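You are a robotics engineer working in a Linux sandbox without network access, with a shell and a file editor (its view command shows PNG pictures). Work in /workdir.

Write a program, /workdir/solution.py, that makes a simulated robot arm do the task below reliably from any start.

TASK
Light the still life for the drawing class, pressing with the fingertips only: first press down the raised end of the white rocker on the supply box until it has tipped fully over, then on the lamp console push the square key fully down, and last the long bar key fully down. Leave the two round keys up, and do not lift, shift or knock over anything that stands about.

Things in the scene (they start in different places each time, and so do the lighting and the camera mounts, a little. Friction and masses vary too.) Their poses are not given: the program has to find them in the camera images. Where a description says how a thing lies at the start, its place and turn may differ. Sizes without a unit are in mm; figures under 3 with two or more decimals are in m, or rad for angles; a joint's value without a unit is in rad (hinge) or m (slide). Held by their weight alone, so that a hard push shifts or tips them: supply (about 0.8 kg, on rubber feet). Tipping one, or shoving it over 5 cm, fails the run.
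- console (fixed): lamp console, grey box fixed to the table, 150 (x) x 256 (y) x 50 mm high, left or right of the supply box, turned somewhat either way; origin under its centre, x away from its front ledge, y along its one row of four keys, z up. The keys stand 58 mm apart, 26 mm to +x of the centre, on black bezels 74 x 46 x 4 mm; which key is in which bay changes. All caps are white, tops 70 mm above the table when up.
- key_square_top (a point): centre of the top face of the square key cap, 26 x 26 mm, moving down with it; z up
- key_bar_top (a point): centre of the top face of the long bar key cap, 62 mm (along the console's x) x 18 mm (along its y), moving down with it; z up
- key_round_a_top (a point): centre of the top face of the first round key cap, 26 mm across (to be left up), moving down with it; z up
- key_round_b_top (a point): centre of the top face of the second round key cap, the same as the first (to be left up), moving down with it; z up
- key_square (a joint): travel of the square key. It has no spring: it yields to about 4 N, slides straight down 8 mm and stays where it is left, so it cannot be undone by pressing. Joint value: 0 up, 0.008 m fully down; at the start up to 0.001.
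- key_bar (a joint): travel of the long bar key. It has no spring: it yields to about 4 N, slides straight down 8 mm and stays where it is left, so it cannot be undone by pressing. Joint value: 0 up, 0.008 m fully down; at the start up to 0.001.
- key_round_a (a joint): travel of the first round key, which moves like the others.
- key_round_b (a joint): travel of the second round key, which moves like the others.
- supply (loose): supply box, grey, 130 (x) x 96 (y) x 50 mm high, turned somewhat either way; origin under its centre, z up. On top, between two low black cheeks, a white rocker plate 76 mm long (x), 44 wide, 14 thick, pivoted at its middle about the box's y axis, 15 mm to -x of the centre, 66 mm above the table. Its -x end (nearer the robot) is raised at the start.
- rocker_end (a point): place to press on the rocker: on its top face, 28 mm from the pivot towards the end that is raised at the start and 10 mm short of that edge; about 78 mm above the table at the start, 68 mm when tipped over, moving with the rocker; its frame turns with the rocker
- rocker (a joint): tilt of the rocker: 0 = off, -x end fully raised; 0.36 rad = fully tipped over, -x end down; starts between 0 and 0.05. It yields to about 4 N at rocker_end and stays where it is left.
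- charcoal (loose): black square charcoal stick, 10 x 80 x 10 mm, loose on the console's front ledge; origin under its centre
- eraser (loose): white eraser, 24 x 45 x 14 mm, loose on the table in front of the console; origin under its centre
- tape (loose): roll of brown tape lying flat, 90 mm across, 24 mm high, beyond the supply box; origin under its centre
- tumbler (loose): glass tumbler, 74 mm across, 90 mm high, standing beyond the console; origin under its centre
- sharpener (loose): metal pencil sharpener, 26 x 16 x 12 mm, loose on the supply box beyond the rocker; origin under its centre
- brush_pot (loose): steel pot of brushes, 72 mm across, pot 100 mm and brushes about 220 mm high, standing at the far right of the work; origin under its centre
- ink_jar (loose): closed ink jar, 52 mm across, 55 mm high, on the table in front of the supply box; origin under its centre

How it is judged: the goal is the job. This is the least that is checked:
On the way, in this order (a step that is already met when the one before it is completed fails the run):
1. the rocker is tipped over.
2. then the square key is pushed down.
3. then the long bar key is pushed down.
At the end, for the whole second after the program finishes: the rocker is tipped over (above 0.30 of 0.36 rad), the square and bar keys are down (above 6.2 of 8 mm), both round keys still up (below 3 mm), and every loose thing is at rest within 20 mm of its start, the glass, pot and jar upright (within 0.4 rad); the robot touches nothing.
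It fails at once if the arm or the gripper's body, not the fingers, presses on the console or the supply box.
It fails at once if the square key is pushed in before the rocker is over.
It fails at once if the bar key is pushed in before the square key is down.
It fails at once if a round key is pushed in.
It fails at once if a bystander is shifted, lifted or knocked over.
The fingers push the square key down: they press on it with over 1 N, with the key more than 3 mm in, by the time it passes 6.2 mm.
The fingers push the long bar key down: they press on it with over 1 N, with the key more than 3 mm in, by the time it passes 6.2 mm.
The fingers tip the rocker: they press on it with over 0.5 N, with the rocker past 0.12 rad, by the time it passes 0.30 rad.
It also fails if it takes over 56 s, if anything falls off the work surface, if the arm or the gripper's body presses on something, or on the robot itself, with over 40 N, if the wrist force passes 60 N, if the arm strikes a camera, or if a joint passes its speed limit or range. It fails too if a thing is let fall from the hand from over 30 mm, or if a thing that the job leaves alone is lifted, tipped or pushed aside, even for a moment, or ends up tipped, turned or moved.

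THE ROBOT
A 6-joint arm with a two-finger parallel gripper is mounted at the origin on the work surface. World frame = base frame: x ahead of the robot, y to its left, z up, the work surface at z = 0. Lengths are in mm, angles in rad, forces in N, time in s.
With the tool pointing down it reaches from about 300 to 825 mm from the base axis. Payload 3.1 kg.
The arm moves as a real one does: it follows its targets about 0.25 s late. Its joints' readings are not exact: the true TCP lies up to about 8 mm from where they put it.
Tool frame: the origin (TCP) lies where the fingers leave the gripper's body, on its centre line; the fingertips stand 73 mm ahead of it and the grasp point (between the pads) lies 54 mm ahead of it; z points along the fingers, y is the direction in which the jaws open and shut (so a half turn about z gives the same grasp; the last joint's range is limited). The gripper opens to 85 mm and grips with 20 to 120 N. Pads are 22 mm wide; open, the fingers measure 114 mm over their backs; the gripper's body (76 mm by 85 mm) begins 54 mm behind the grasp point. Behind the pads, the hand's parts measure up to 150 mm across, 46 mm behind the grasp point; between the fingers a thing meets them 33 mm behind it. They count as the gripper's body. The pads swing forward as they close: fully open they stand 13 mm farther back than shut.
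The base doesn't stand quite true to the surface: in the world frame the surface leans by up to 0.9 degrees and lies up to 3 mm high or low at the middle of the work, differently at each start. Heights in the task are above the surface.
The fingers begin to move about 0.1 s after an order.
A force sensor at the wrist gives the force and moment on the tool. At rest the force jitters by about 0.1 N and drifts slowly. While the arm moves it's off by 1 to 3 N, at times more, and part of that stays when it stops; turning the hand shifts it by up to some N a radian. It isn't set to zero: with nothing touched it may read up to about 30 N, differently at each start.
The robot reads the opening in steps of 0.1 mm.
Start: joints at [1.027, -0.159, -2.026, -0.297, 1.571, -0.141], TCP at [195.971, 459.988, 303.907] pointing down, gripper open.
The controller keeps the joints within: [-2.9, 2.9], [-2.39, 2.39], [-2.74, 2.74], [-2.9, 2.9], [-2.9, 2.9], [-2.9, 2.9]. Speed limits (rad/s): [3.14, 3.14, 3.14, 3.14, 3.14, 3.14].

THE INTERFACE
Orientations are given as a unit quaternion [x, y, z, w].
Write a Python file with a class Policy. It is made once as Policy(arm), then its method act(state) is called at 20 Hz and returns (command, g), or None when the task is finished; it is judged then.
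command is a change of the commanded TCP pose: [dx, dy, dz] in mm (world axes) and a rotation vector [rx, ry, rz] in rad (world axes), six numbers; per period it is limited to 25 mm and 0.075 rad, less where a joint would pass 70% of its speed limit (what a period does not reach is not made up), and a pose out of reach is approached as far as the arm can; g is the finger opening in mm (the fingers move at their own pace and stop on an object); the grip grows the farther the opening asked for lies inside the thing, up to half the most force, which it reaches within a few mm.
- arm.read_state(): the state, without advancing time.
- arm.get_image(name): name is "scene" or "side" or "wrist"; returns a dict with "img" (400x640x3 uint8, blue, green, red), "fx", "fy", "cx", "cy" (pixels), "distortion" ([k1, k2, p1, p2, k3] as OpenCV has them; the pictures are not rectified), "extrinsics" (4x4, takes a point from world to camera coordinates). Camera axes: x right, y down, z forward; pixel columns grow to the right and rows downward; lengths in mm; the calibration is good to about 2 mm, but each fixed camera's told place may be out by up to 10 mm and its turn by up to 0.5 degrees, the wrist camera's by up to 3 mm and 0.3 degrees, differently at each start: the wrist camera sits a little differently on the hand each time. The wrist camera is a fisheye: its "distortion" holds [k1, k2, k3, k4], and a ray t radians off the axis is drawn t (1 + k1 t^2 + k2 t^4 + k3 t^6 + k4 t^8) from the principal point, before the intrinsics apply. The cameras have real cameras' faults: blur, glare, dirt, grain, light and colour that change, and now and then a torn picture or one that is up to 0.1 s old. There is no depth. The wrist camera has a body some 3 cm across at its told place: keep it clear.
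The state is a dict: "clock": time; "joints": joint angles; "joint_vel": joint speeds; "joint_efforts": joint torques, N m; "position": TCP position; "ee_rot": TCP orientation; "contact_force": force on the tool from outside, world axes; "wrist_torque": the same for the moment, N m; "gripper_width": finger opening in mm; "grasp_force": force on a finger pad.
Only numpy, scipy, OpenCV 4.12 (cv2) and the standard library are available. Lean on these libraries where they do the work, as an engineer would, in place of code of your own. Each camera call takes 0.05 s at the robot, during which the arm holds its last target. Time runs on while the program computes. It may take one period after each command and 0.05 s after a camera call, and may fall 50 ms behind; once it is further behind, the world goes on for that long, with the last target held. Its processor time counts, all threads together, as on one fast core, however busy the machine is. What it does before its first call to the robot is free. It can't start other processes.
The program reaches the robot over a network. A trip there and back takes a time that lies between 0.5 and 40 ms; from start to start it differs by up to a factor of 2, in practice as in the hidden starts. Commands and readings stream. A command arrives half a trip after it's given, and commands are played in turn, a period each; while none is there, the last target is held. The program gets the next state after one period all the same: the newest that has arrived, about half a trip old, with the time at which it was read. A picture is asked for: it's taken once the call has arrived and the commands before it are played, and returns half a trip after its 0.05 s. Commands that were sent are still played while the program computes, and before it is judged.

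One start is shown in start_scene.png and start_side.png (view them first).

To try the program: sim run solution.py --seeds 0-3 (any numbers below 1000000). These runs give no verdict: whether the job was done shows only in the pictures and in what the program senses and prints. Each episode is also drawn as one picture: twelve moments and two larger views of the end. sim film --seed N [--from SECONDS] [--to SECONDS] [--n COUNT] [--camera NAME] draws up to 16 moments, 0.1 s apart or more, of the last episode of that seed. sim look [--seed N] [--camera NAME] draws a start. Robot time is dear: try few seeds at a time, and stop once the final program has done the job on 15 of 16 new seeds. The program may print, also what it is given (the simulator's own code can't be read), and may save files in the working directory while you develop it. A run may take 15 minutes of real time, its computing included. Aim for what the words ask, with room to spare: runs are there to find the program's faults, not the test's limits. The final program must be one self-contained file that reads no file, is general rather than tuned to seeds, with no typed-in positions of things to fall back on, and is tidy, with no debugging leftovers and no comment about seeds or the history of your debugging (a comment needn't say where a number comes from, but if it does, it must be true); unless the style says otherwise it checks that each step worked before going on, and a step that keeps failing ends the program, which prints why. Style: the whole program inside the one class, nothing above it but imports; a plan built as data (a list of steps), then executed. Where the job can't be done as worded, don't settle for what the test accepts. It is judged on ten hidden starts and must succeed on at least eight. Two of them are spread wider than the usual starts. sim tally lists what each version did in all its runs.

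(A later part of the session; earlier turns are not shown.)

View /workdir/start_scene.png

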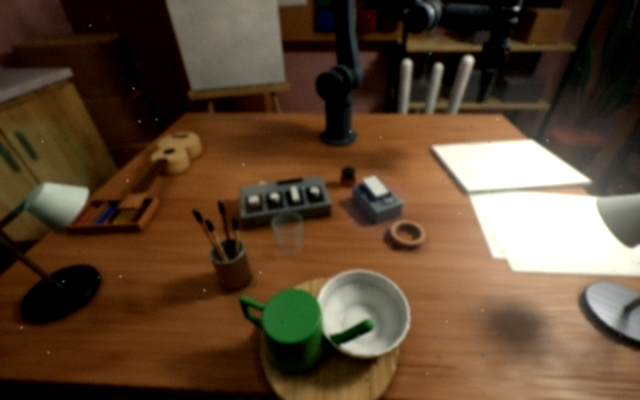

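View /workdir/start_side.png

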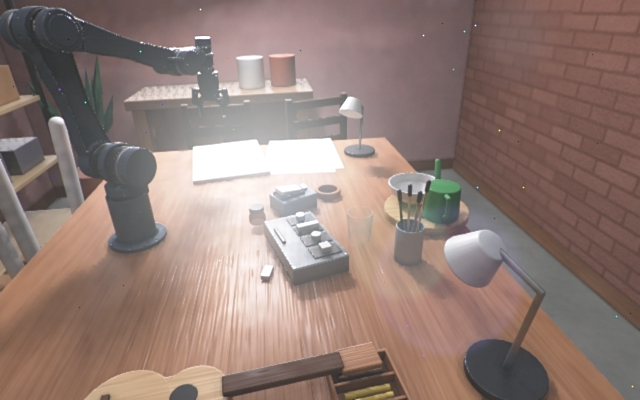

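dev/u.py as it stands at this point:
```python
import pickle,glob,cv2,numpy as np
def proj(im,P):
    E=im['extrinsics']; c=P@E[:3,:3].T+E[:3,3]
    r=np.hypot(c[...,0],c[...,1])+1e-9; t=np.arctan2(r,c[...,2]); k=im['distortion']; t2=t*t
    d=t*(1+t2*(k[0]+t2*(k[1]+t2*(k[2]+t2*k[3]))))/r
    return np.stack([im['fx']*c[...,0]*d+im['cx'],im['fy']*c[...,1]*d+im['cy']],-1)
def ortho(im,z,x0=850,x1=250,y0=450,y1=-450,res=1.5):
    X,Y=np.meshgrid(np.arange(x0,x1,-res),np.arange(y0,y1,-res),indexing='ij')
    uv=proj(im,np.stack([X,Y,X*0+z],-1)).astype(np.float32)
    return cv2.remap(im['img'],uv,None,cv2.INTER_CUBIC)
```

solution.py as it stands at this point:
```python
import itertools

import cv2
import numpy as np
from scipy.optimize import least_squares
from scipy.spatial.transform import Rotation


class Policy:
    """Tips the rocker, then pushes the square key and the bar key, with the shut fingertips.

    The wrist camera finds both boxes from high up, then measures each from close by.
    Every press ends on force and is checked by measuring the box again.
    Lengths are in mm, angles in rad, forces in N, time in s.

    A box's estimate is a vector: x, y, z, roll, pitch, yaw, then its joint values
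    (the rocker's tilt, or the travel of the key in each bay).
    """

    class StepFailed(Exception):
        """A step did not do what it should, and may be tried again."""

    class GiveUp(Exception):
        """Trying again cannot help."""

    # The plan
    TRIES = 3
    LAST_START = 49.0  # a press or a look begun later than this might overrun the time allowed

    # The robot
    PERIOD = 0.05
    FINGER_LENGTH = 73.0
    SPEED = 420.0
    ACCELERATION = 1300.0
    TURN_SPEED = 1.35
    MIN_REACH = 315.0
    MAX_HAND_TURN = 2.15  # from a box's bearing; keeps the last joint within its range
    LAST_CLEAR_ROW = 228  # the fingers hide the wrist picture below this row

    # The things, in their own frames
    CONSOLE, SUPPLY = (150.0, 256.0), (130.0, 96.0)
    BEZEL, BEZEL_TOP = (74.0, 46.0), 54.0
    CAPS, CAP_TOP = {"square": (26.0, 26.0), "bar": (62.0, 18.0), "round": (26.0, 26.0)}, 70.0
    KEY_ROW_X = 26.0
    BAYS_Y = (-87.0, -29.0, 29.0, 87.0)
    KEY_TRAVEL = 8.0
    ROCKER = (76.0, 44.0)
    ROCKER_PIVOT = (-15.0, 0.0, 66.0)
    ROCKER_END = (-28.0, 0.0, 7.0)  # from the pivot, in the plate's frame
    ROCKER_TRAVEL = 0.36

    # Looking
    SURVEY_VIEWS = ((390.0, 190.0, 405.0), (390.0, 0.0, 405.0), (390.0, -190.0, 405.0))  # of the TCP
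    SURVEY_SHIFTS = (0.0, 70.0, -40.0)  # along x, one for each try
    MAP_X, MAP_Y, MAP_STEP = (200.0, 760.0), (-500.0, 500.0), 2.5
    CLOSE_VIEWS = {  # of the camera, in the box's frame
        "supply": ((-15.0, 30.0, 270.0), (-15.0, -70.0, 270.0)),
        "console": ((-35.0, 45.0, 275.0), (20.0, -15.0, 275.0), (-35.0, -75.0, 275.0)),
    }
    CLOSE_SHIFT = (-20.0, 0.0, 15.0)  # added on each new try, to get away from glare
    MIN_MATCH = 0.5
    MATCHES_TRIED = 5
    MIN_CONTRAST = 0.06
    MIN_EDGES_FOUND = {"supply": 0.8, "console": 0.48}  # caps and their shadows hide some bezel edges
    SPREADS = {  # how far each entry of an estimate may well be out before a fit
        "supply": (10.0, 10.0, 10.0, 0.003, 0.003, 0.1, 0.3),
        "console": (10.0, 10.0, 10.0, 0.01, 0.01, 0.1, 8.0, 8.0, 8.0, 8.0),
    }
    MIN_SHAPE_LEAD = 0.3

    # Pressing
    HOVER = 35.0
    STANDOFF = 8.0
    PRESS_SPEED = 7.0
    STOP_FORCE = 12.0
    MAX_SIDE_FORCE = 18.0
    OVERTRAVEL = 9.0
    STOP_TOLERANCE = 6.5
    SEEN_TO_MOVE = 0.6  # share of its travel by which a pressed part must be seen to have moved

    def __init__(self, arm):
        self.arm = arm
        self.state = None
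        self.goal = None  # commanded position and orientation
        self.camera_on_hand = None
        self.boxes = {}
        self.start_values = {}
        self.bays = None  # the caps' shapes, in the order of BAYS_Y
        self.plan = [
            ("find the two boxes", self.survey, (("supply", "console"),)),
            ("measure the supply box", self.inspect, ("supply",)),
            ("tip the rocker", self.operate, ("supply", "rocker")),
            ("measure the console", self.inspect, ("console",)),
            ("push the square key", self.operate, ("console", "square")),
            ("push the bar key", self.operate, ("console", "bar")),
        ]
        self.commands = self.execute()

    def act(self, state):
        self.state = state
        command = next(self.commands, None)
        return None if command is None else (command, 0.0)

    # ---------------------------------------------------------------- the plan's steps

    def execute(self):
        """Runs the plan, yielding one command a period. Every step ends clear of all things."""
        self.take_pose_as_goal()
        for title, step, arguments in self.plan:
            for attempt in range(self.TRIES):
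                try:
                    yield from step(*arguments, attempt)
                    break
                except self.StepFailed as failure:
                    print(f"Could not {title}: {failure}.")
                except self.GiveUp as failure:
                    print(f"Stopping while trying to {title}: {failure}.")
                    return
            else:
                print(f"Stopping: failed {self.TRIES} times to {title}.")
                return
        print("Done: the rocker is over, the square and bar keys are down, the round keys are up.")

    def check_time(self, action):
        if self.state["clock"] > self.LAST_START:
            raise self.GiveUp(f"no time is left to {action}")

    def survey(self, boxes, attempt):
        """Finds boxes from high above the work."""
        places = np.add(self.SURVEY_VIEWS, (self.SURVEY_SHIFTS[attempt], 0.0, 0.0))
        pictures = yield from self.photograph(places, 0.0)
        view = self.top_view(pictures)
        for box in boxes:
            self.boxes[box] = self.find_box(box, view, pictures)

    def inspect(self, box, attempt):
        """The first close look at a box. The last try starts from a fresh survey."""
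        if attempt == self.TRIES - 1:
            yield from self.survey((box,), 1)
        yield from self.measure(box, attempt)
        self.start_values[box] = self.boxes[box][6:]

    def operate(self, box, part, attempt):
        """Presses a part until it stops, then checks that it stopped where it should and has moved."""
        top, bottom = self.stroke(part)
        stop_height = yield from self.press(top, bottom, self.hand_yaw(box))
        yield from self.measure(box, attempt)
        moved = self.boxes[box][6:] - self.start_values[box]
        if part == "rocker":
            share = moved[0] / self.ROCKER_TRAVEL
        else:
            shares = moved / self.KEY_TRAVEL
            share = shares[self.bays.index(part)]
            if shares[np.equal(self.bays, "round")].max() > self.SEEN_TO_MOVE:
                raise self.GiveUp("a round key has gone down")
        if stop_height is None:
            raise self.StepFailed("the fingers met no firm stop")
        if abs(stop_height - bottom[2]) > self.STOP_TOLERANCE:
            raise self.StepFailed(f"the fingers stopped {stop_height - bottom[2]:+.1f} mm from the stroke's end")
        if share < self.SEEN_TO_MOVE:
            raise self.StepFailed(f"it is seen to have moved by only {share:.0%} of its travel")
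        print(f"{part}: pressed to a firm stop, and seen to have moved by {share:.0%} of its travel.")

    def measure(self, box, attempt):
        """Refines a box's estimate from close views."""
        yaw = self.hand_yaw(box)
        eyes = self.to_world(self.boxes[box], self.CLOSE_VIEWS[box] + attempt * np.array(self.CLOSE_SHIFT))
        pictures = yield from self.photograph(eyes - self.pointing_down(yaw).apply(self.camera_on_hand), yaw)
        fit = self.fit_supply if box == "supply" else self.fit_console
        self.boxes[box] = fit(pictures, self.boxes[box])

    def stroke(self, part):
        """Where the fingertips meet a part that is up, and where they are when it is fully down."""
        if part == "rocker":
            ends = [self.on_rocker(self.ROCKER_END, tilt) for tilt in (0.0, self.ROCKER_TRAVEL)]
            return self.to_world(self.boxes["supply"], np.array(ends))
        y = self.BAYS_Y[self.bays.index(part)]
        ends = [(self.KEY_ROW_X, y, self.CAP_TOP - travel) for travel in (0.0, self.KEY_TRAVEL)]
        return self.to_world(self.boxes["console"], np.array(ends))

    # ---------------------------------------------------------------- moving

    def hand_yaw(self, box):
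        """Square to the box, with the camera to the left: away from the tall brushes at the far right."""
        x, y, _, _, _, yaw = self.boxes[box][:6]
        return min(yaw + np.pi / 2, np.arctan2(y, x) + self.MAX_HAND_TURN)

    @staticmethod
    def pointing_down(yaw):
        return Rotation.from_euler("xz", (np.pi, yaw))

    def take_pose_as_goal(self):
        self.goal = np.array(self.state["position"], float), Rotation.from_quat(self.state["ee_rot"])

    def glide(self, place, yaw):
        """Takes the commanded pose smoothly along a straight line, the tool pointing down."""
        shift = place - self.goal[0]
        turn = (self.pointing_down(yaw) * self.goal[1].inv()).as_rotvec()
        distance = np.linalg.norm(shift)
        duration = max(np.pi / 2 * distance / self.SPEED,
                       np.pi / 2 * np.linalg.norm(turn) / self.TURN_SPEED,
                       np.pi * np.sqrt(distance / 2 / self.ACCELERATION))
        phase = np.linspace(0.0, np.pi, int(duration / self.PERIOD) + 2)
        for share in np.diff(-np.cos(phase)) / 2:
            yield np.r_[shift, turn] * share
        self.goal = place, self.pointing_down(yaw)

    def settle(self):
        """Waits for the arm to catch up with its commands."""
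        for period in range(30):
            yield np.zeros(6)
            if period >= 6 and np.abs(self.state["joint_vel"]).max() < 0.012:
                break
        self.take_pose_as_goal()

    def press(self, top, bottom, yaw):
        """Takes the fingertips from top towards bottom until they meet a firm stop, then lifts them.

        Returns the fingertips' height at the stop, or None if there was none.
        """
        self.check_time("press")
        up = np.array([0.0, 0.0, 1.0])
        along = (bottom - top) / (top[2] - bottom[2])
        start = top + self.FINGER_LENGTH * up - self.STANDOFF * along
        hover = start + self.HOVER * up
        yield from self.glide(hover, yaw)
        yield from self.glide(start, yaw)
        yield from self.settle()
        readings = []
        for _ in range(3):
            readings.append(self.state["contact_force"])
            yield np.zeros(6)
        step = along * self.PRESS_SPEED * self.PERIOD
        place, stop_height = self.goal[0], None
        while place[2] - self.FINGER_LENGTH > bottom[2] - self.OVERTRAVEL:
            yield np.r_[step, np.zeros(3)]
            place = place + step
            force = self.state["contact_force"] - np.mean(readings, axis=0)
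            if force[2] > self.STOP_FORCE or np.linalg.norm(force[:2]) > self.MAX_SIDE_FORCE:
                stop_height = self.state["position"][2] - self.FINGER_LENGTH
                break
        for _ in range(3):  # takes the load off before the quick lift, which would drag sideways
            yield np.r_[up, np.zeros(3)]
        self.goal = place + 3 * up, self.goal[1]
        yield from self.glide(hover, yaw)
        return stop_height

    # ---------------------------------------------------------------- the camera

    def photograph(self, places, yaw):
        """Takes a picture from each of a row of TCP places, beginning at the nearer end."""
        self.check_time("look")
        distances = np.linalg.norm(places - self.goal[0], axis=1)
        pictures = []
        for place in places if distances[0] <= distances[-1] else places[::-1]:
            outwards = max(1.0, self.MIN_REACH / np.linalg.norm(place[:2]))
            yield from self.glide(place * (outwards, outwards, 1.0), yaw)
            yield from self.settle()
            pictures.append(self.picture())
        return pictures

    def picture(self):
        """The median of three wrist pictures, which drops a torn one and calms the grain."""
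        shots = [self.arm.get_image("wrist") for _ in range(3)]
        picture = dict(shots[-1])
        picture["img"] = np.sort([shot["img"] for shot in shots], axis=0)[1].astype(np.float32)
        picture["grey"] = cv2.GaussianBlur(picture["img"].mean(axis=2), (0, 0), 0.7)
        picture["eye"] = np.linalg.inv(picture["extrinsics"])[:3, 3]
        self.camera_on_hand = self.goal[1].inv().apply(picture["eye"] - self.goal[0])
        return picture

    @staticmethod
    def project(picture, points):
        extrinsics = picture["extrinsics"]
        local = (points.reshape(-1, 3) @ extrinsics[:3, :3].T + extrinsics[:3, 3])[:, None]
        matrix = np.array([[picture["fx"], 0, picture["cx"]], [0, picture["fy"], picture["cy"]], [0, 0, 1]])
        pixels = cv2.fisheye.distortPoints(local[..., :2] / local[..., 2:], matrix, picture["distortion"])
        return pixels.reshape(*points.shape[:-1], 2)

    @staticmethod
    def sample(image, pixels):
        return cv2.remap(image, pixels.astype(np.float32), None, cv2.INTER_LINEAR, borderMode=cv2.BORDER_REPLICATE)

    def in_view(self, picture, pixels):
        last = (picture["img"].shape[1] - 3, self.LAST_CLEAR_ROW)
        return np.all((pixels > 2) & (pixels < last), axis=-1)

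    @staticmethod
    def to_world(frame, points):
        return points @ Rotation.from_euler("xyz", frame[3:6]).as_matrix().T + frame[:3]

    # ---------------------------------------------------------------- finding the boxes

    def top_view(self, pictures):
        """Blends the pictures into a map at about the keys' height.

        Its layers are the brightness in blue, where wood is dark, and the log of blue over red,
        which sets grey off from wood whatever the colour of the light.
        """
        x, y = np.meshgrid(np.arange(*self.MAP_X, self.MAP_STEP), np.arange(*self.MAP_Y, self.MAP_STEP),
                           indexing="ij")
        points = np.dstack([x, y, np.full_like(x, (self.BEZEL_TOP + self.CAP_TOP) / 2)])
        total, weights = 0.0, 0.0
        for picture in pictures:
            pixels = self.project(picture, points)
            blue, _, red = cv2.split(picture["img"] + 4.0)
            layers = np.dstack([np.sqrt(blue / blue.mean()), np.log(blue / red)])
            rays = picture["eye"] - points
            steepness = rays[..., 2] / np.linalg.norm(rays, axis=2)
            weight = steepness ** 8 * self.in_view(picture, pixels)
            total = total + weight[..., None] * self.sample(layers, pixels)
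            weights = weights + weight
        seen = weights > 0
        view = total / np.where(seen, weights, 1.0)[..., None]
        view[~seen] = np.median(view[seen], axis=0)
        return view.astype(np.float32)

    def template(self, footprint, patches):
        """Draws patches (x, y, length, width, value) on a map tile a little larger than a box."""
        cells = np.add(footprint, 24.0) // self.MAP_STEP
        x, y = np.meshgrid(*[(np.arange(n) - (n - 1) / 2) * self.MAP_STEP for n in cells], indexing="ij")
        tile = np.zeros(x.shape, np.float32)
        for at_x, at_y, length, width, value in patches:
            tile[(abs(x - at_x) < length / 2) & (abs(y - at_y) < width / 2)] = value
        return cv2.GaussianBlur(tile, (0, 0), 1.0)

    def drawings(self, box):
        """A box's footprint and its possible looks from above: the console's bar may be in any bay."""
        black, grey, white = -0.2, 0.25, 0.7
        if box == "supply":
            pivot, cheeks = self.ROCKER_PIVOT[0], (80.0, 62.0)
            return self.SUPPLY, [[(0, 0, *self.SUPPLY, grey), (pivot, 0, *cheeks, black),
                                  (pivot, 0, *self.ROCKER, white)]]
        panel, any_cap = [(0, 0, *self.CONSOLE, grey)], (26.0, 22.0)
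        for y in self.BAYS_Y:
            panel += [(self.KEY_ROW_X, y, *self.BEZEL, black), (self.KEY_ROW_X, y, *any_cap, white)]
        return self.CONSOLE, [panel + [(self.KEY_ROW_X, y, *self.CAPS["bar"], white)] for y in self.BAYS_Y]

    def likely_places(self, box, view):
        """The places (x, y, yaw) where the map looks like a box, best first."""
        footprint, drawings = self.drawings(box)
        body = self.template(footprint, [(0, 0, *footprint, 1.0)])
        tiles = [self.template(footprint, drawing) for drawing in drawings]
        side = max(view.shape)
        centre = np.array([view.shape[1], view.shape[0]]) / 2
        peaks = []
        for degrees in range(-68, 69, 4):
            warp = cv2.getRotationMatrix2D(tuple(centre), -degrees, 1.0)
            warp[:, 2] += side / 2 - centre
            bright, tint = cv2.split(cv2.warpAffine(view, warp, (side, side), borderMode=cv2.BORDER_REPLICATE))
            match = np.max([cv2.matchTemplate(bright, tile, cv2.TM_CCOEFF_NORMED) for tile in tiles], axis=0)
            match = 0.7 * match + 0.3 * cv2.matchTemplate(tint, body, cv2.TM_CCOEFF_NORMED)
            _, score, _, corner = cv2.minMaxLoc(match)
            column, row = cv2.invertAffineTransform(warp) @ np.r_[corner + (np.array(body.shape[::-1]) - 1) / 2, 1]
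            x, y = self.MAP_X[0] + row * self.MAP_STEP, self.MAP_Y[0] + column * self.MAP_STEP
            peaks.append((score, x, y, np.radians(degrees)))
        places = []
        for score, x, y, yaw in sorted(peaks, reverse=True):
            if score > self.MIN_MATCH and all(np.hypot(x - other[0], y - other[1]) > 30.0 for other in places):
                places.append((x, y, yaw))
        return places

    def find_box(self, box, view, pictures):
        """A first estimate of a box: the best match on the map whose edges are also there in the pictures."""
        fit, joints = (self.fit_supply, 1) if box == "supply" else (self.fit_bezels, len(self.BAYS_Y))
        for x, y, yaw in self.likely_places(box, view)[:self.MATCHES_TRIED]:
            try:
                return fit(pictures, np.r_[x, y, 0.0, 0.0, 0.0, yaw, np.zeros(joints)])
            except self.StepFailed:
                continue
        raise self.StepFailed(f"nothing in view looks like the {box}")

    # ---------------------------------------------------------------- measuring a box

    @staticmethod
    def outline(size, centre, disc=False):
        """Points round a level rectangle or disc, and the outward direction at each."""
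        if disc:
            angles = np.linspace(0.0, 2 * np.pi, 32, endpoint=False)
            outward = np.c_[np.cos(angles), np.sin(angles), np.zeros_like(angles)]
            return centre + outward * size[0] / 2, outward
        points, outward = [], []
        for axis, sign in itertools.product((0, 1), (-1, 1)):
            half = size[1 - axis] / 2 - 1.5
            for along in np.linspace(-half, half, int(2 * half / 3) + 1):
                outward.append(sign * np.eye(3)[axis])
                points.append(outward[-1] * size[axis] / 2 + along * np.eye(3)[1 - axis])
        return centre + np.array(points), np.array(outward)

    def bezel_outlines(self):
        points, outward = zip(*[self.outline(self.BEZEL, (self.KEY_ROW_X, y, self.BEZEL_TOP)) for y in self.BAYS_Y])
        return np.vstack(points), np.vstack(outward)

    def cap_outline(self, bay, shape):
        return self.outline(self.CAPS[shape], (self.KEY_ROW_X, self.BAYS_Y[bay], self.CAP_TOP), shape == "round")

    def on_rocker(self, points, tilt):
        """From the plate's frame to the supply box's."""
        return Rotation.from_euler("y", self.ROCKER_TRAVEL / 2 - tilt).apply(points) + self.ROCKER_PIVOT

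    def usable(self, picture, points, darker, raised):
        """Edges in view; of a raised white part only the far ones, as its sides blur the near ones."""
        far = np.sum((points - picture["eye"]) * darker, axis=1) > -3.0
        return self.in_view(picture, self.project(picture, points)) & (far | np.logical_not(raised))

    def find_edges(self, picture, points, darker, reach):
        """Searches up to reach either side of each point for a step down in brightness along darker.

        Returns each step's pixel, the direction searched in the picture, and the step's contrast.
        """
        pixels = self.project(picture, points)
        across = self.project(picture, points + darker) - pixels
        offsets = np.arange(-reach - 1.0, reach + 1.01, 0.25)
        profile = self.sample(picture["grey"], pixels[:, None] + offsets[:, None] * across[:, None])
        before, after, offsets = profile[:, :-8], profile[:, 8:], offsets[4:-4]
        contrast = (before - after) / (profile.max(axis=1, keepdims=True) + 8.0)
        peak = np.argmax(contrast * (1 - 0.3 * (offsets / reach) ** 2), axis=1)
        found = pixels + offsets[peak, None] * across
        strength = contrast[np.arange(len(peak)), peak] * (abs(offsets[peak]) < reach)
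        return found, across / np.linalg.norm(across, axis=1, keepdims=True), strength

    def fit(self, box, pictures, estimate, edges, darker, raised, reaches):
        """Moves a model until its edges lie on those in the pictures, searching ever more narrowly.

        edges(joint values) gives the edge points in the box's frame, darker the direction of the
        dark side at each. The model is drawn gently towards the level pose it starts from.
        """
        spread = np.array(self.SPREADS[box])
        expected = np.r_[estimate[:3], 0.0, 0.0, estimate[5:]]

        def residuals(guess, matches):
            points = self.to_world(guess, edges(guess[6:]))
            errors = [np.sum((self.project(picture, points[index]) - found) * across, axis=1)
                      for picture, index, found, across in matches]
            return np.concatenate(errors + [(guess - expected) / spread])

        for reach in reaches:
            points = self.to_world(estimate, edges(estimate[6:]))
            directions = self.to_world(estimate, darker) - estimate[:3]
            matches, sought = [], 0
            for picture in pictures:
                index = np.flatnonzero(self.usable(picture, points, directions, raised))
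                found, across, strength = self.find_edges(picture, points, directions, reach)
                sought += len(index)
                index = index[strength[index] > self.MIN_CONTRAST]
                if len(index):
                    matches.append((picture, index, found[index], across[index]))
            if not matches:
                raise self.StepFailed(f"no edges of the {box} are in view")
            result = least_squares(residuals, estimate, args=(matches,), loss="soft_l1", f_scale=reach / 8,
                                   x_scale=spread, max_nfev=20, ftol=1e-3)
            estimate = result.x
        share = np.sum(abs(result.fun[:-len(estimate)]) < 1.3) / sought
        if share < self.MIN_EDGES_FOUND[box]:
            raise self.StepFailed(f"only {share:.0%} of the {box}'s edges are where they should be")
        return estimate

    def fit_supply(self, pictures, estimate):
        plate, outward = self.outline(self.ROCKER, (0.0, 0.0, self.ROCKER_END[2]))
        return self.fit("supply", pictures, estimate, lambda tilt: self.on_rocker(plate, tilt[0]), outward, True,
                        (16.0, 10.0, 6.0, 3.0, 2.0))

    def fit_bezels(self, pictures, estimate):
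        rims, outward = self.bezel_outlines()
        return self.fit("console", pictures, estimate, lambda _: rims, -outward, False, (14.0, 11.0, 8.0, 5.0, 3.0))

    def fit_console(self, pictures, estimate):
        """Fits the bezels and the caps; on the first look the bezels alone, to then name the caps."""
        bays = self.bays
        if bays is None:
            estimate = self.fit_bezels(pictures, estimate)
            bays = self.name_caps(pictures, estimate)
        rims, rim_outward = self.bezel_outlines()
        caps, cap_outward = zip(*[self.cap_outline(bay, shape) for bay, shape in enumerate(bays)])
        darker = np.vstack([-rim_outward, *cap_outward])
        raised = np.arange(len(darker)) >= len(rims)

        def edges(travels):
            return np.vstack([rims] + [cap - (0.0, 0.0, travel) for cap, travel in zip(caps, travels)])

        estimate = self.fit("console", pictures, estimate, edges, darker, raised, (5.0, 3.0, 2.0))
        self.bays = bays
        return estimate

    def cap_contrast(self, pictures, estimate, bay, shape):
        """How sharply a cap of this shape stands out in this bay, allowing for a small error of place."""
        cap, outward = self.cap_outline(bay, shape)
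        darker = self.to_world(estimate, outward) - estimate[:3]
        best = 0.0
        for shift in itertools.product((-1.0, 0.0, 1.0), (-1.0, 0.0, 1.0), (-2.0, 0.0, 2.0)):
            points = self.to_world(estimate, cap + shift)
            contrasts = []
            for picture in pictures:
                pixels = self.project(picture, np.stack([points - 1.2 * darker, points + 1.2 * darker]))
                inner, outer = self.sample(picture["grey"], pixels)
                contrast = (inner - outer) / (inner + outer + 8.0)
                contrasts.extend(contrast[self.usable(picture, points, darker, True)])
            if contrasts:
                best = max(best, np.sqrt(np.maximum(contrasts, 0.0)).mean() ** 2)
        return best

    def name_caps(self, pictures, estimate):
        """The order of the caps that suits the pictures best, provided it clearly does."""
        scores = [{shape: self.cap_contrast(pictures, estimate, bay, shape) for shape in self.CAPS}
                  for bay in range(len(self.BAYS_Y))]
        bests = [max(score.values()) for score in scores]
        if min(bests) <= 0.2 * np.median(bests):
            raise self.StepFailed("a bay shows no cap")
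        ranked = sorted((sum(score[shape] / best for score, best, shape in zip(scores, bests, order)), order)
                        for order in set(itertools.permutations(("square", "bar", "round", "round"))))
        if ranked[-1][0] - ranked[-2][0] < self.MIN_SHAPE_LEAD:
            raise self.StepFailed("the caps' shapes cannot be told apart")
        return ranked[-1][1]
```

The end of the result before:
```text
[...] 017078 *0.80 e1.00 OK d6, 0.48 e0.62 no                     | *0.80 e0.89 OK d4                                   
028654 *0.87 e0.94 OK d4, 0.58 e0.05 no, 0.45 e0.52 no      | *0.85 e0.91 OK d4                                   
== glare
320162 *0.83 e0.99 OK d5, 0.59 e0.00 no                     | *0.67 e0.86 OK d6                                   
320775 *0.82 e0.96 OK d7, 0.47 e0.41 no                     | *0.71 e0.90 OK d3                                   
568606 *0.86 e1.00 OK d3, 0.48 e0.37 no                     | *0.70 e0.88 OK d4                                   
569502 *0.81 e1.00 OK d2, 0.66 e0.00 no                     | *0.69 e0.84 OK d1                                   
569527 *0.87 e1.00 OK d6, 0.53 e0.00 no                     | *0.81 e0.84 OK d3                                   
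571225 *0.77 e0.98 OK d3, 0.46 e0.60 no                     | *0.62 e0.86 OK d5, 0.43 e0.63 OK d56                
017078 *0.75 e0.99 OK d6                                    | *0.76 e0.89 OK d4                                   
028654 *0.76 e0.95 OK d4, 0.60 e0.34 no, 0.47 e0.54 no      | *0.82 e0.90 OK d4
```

```bash
cd /workdir; python3 - <<'E'
s=open('solution.py').read()
def rep(a,b):
    global s
    assert s.count(a)==1,a
    s=s.replace(a,b)
rep("MIN_MATCH = 0.5\n","MIN_MATCH = 0.58\n")
rep('''    MIN_EDGES_FOUND = {"supply": 0.8, "console": 0.48}  # caps and their shadows hide some bezel edges
''','''    MIN_EDGES_FAR = 0.55  # share of a model's edges that must be found in the survey
    MIN_EDGES_NEAR = {"supply": 0.8, "console": 0.48}  # from close by, caps and shadows hide some bezel edges
''')
rep("fit(pictures, self.boxes[box])","fit(pictures, self.boxes[box], self.MIN_EDGES_NEAR[box])")
rep("np.zeros(joints)])","np.zeros(joints)], self.MIN_EDGES_FAR)")
rep("def fit(self, box, pictures, estimate, edges,","def fit(self, box, pictures, estimate, enough, edges,")
rep("share < self.MIN_EDGES_FOUND[box]:","share < enough:")
rep('''towards the level pose it starts from.
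''','''towards the level pose it starts from.
        Fails unless the share of the edges found in the end is enough.
''')
for n in("supply","bezels","console"): rep(f"def fit_{n}(self, pictures, estimate):",f"def fit_{n}(self, pictures, estimate, enough):")
rep('''self.fit("supply", pictures, estimate, lambda tilt: self.on_rocker(plate, tilt[0]), outward, True,
                        (16.0, 10.0, 6.0, 3.0, 2.0))''','''self.fit("supply", pictures, estimate, enough, lambda tilt: self.on_rocker(plate, tilt[0]), outward,
                        raised=True, reaches=(16.0, 10.0, 6.0, 3.0, 2.0))''')
rep('''self.fit("console", pictures, estimate, lambda _: rims, -outward, False, (14.0, 11.0, 8.0, 5.0, 3.0))''',
'''self.fit("console", pictures, estimate, enough, lambda _: rims, -outward,
                        raised=False, reaches=(14.0, 11.0, 8.0, 5.0, 3.0))''')
rep("self.fit_bezels(pictures, estimate)","self.fit_bezels(pictures, estimate, enough)")
rep('"console", pictures, estimate, edges, darker, raised, (5.0, 3.0, 2.0))','"console", pictures, estimate, enough, edges, darker, raised, reaches=(5.0, 3.0, 2.0))')
open('solution.py','w').write(s)
E
awk 'length>120' solution.py
cat > dev/all.py <<'E'
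import sys; sys.path.insert(0,'.')
from u import *
from solution import Policy
np.set_printoptions(suppress=True, linewidth=170,precision=2)
def prep(ps,fx=None):
    out=[]
    for q in ps:
        q=dict(q); q['img']=q['img'].astype(np.float32)
        if fx: q['img']=fx(q['img']).astype(np.float32)
        q['grey']=cv2.GaussianBlur(q['img'].mean(2),(0,0),.7); out.append(q)
    return out
rng=np.random.default_rng(1); Y,X=np.mgrid[:400,:640]
def blob(s):
    c=rng.uniform([250,40],[400,200]); return np.exp(-((X-c[0])**2+(Y-c[1])**2)/2/s**2)[...,None]
FX={'none':None,'blue':lambda i:np.clip(i*[1.3,1,.75],0,255),'warm':lambda i:np.clip(i*[.7,1,1.25],0,255),'blur':lambda i:cv2.GaussianBlur(i,(0,0),1.6),
'bright':lambda i:np.clip(i*190/np.median(i[:220,200:440]),0,255),
'dark':lambda i:np.clip(i*25/np.median(i[:220,200:440])+rng.normal(0,3,i.shape),0,255),'glare':lambda i:np.clip(i+130*blob(60),0,255),'dirt':lambda i:(lambda b:i*(1-b)+60*b)(.85*blob(22))}
for k,fx in FX.items():
  out=[]
  for f in sorted(glob.glob('dev/data/[b-d]_*')):
    calls,tr=pickle.load(open(f,'rb')); p=Policy(None)
    try:
        ps=prep(calls[0][1],fx); v=p.top_view(ps); b={n:p.find_box(n,v,ps) for n in('supply','console')}; H={}
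        for n,m in(('supply',2),('console',3)):
            H[n]=[]
            for c in [c for c in calls if c[0]==n][-m:]:
                b[n]=getattr(p,'fit_'+n)(prep(c[1],fx),b[n],p.MIN_EDGES_NEAR[n]); H[n].append(b[n][6:])
        C=(np.array(H['console'])-H['console'][0])/8
        assert p.bays==calls[-1][3]
        out.append('%.2f/%.2f/%.1f'%(min((H['supply'][1]-H['supply'][0])[0]/.36,C[1,p.bays.index('square')],C[2,p.bays.index('bar')]),C[:,np.equal(p.bays,'round')].max(),max(np.linalg.norm((b[n]-calls[-1][2][n])[:2]) for n in b)))
    except p.StepFailed as e: out.append('FAIL '+str(e))
  print('%-7s'%k,*out)
E
python3 dev/all.py
```

```bash
cd /workdir; sed -n 1,260p solution.py
```

```text
none    0.87/0.05/0.4 0.93/0.00/0.2 0.88/0.05/0.1 0.92/0.05/0.3 0.99/0.08/0.2 0.93/0.10/0.1 0.94/0.13/0.4 0.91/0.02/0.1
blue    0.88/0.04/0.4 0.92/0.00/0.2 0.88/0.05/0.2 0.91/0.06/0.3 0.97/0.07/0.2 0.91/0.07/0.1 0.93/0.15/0.5 0.91/0.03/0.1
warm    0.88/0.04/0.3 0.91/0.00/0.2 0.87/0.05/0.1 0.90/0.05/0.3 1.00/0.09/0.2 0.93/0.09/0.1 0.94/0.14/0.5 0.89/0.03/0.1
blur    0.84/0.08/0.3 0.89/0.01/0.6 0.86/0.02/0.2 0.96/0.07/0.3 1.00/0.11/0.2 0.91/0.05/0.6 0.97/0.11/0.5 0.94/0.03/0.6
bright  0.92/0.04/0.5 0.91/0.00/0.2 0.93/0.09/0.2 0.90/0.06/0.3 0.96/0.07/0.3 0.84/0.11/0.3 0.93/0.06/0.5 0.87/0.00/0.1
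dark    0.88/0.04/0.3 0.93/0.02/0.1 0.86/0.05/0.2 0.90/0.05/0.3 0.90/0.04/0.2 0.93/0.07/0.1 0.94/0.13/0.2 0.91/0.00/0.0
glare   0.86/0.10/0.2 0.88/0.01/0.2 0.91/0.05/0.1 0.92/0.08/0.3 0.86/0.09/0.3 0.93/0.09/0.1 0.94/0.13/0.4 0.91/0.02/0.1
dirt    0.87/0.05/0.3 0.91/0.00/0.2 0.87/0.06/0.1 0.90/0.03/0.3 0.97/0.06/0.3 0.93/0.11/0.1 0.94/0.14/0.6 0.91/0.02/0.1
```

```text
import itertools

import cv2
import numpy as np
from scipy.optimize import least_squares
from scipy.spatial.transform import Rotation


class Policy:
    """Tips the rocker, then pushes the square key and the bar key, with the shut fingertips.

    The wrist camera finds both boxes from high up, then measures each from close by.
    Every press ends on force and is checked by measuring the box again.
    Lengths are in mm, angles in rad, forces in N, time in s.

    A box's estimate is a vector: x, y, z, roll, pitch, yaw, then its joint values
    (the rocker's tilt, or the travel of the key in each bay).
    """

    class StepFailed(Exception):
        """A step did not do what it should, and may be tried again."""

    class GiveUp(Exception):
        """Trying again cannot help."""

    # The plan
    TRIES = 3
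    LAST_START = 49.0  # a press or a look begun later than this might overrun the time allowed

    # The robot
    PERIOD = 0.05
    FINGER_LENGTH = 73.0
    SPEED = 420.0
    ACCELERATION = 1300.0
    TURN_SPEED = 1.35
    MIN_REACH = 315.0
    MAX_HAND_TURN = 2.15  # from a box's bearing; keeps the last joint within its range
    LAST_CLEAR_ROW = 228  # the fingers hide the wrist picture below this row

    # The things, in their own frames
    CONSOLE, SUPPLY = (150.0, 256.0), (130.0, 96.0)
    BEZEL, BEZEL_TOP = (74.0, 46.0), 54.0
    CAPS, CAP_TOP = {"square": (26.0, 26.0), "bar": (62.0, 18.0), "round": (26.0, 26.0)}, 70.0
    KEY_ROW_X = 26.0
    BAYS_Y = (-87.0, -29.0, 29.0, 87.0)
    KEY_TRAVEL = 8.0
    ROCKER = (76.0, 44.0)
    ROCKER_PIVOT = (-15.0, 0.0, 66.0)
    ROCKER_END = (-28.0, 0.0, 7.0)  # from the pivot, in the plate's frame
    ROCKER_TRAVEL = 0.36

    # Looking
    SURVEY_VIEWS = ((390.0, 190.0, 405.0), (390.0, 0.0, 405.0), (390.0, -190.0, 405.0))  # of the TCP
    SURVEY_SHIFTS = (0.0, 70.0, -40.0)  # along x, one for each try
    MAP_X, MAP_Y, MAP_STEP = (200.0, 760.0), (-500.0, 500.0), 2.5
    CLOSE_VIEWS = {  # of the camera, in the box's frame
        "supply": ((-15.0, 30.0, 270.0), (-15.0, -70.0, 270.0)),
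        "console": ((-35.0, 45.0, 275.0), (20.0, -15.0, 275.0), (-35.0, -75.0, 275.0)),
    }
    CLOSE_SHIFT = (-20.0, 0.0, 15.0)  # added on each new try, to get away from glare
    MIN_MATCH = 0.58
    MATCHES_TRIED = 5
    MIN_CONTRAST = 0.06
    MIN_EDGES_FAR = 0.55  # share of a model's edges that must be found in the survey
    MIN_EDGES_NEAR = {"supply": 0.8, "console": 0.48}  # from close by, caps and shadows hide some bezel edges
    SPREADS = {  # how far each entry of an estimate may well be out before a fit
        "supply": (10.0, 10.0, 10.0, 0.003, 0.003, 0.1, 0.3),
        "console": (10.0, 10.0, 10.0, 0.01, 0.01, 0.1, 8.0, 8.0, 8.0, 8.0),
    }
    MIN_SHAPE_LEAD = 0.3

    # Pressing
    HOVER = 35.0
    STANDOFF = 8.0
    PRESS_SPEED = 7.0
    STOP_FORCE = 12.0
    MAX_SIDE_FORCE = 18.0
    OVERTRAVEL = 9.0
    STOP_TOLERANCE = 6.5
    SEEN_TO_MOVE = 0.6  # share of its travel by which a pressed part must be seen to have moved

    def __init__(self, arm):
        self.arm = arm
        self.state = None
        self.goal = None  # commanded position and orientation
        self.camera_on_hand = None
        self.boxes = {}
        self.start_values = {}
        self.bays = None  # the caps' shapes, in the order of BAYS_Y
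        self.plan = [
            ("find the two boxes", self.survey, (("supply", "console"),)),
            ("measure the supply box", self.inspect, ("supply",)),
            ("tip the rocker", self.operate, ("supply", "rocker")),
            ("measure the console", self.inspect, ("console",)),
            ("push the square key", self.operate, ("console", "square")),
            ("push the bar key", self.operate, ("console", "bar")),
        ]
        self.commands = self.execute()

    def act(self, state):
        self.state = state
        command = next(self.commands, None)
        return None if command is None else (command, 0.0)

    # ---------------------------------------------------------------- the plan's steps

    def execute(self):
        """Runs the plan, yielding one command a period. Every step ends clear of all things."""
        self.take_pose_as_goal()
        for title, step, arguments in self.plan:
            for attempt in range(self.TRIES):
                try:
                    yield from step(*arguments, attempt)
                    break
                except self.StepFailed as failure:
                    print(f"Could not {title}: {failure}.")
                except self.GiveUp as failure:
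                    print(f"Stopping while trying to {title}: {failure}.")
                    return
            else:
                print(f"Stopping: failed {self.TRIES} times to {title}.")
                return
        print("Done: the rocker is over, the square and bar keys are down, the round keys are up.")

    def check_time(self, action):
        if self.state["clock"] > self.LAST_START:
            raise self.GiveUp(f"no time is left to {action}")

    def survey(self, boxes, attempt):
        """Finds boxes from high above the work."""
        places = np.add(self.SURVEY_VIEWS, (self.SURVEY_SHIFTS[attempt], 0.0, 0.0))
        pictures = yield from self.photograph(places, 0.0)
        view = self.top_view(pictures)
        for box in boxes:
            self.boxes[box] = self.find_box(box, view, pictures)

    def inspect(self, box, attempt):
        """The first close look at a box. The last try starts from a fresh survey."""
        if attempt == self.TRIES - 1:
            yield from self.survey((box,), 1)
        yield from self.measure(box, attempt)
        self.start_values[box] = self.boxes[box][6:]

    def operate(self, box, part, attempt):
        """Presses a part until it stops, then checks that it stopped where it should and has moved."""
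        top, bottom = self.stroke(part)
        stop_height = yield from self.press(top, bottom, self.hand_yaw(box))
        yield from self.measure(box, attempt)
        moved = self.boxes[box][6:] - self.start_values[box]
        if part == "rocker":
            share = moved[0] / self.ROCKER_TRAVEL
        else:
            shares = moved / self.KEY_TRAVEL
            share = shares[self.bays.index(part)]
            if shares[np.equal(self.bays, "round")].max() > self.SEEN_TO_MOVE:
                raise self.GiveUp("a round key has gone down")
        if stop_height is None:
            raise self.StepFailed("the fingers met no firm stop")
        if abs(stop_height - bottom[2]) > self.STOP_TOLERANCE:
            raise self.StepFailed(f"the fingers stopped {stop_height - bottom[2]:+.1f} mm from the stroke's end")
        if share < self.SEEN_TO_MOVE:
            raise self.StepFailed(f"it is seen to have moved by only {share:.0%} of its travel")
        print(f"{part}: pressed to a firm stop, and seen to have moved by {share:.0%} of its travel.")

    def measure(self, box, attempt):
        """Refines a box's estimate from close views."""
        yaw = self.hand_yaw(box)
        eyes = self.to_world(self.boxes[box], self.CLOSE_VIEWS[box] + attempt * np.array(self.CLOSE_SHIFT))
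        pictures = yield from self.photograph(eyes - self.pointing_down(yaw).apply(self.camera_on_hand), yaw)
        fit = self.fit_supply if box == "supply" else self.fit_console
        self.boxes[box] = fit(pictures, self.boxes[box], self.MIN_EDGES_NEAR[box])

    def stroke(self, part):
        """Where the fingertips meet a part that is up, and where they are when it is fully down."""
        if part == "rocker":
            ends = [self.on_rocker(self.ROCKER_END, tilt) for tilt in (0.0, self.ROCKER_TRAVEL)]
            return self.to_world(self.boxes["supply"], np.array(ends))
        y = self.BAYS_Y[self.bays.index(part)]
        ends = [(self.KEY_ROW_X, y, self.CAP_TOP - travel) for travel in (0.0, self.KEY_TRAVEL)]
        return self.to_world(self.boxes["console"], np.array(ends))

    # ---------------------------------------------------------------- moving

    def hand_yaw(self, box):
        """Square to the box, with the camera to the left: away from the tall brushes at the far right."""
        x, y, _, _, _, yaw = self.boxes[box][:6]
        return min(yaw + np.pi / 2, np.arctan2(y, x) + self.MAX_HAND_TURN)

    @staticmethod
    def pointing_down(yaw):
        return Rotation.from_euler("xz", (np.pi, yaw))

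    def take_pose_as_goal(self):
        self.goal = np.array(self.state["position"], float), Rotation.from_quat(self.state["ee_rot"])

    def glide(self, place, yaw):
        """Takes the commanded pose smoothly along a straight line, the tool pointing down."""
        shift = place - self.goal[0]
        turn = (self.pointing_down(yaw) * self.goal[1].inv()).as_rotvec()
        distance = np.linalg.norm(shift)
        duration = max(np.pi / 2 * distance / self.SPEED,
                       np.pi / 2 * np.linalg.norm(turn) / self.TURN_SPEED,
                       np.pi * np.sqrt(distance / 2 / self.ACCELERATION))
        phase = np.linspace(0.0, np.pi, int(duration / self.PERIOD) + 2)
        for share in np.diff(-np.cos(phase)) / 2:
            yield np.r_[shift, turn] * share
        self.goal = place, self.pointing_down(yaw)

    def settle(self):
        """Waits for the arm to catch up with its commands."""
        for period in range(30):
            yield np.zeros(6)
            if period >= 6 and np.abs(self.state["joint_vel"]).max() < 0.012:
                break
        self.take_pose_as_goal()

    def press(self, top, bottom, yaw):
        """Takes the fingertips from top towards bottom until they meet a firm stop, then lifts them.

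        Returns the fingertips' height at the stop, or None if there was none.
        """
        self.check_time("press")
        up = np.array([0.0, 0.0, 1.0])
        along = (bottom - top) / (top[2] - bottom[2])
        start = top + self.FINGER_LENGTH * up - self.STANDOFF * along
        hover = start + self.HOVER * up
        yield from self.glide(hover, yaw)
        yield from self.glide(start, yaw)
        yield from self.settle()
        readings = []
        for _ in range(3):
            readings.append(self.state["contact_force"])
            yield np.zeros(6)
        step = along * self.PRESS_SPEED * self.PERIOD
        place, stop_height = self.goal[0], None
        while place[2] - self.FINGER_LENGTH > bottom[2] - self.OVERTRAVEL:
            yield np.r_[step, np.zeros(3)]
            place = place + step
            force = self.state["contact_force"] - np.mean(readings, axis=0)
            if force[2] > self.STOP_FORCE or np.linalg.norm(force[:2]) > self.MAX_SIDE_FORCE:
                stop_height = self.state["position"][2] - self.FINGER_LENGTH
                break
        for _ in range(3):  # takes the load off before the quick lift, which would drag sideways
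            yield np.r_[up, np.zeros(3)]
        self.goal = place + 3 * up, self.goal[1]
        yield from self.glide(hover, yaw)
        return stop_height

    # ---------------------------------------------------------------- the camera

    def photograph(self, places, yaw):
        """Takes a picture from each of a row of TCP places, beginning at the nearer end."""
        self.check_time("look")
        distances = np.linalg.norm(places - self.goal[0], axis=1)
        pictures = []
        for place in places if distances[0] <= distances[-1] else places[::-1]:
            outwards = max(1.0, self.MIN_REACH / np.linalg.norm(place[:2]))
            yield from self.glide(place * (outwards, outwards, 1.0), yaw)
            yield from self.settle()
            pictures.append(self.picture())
```

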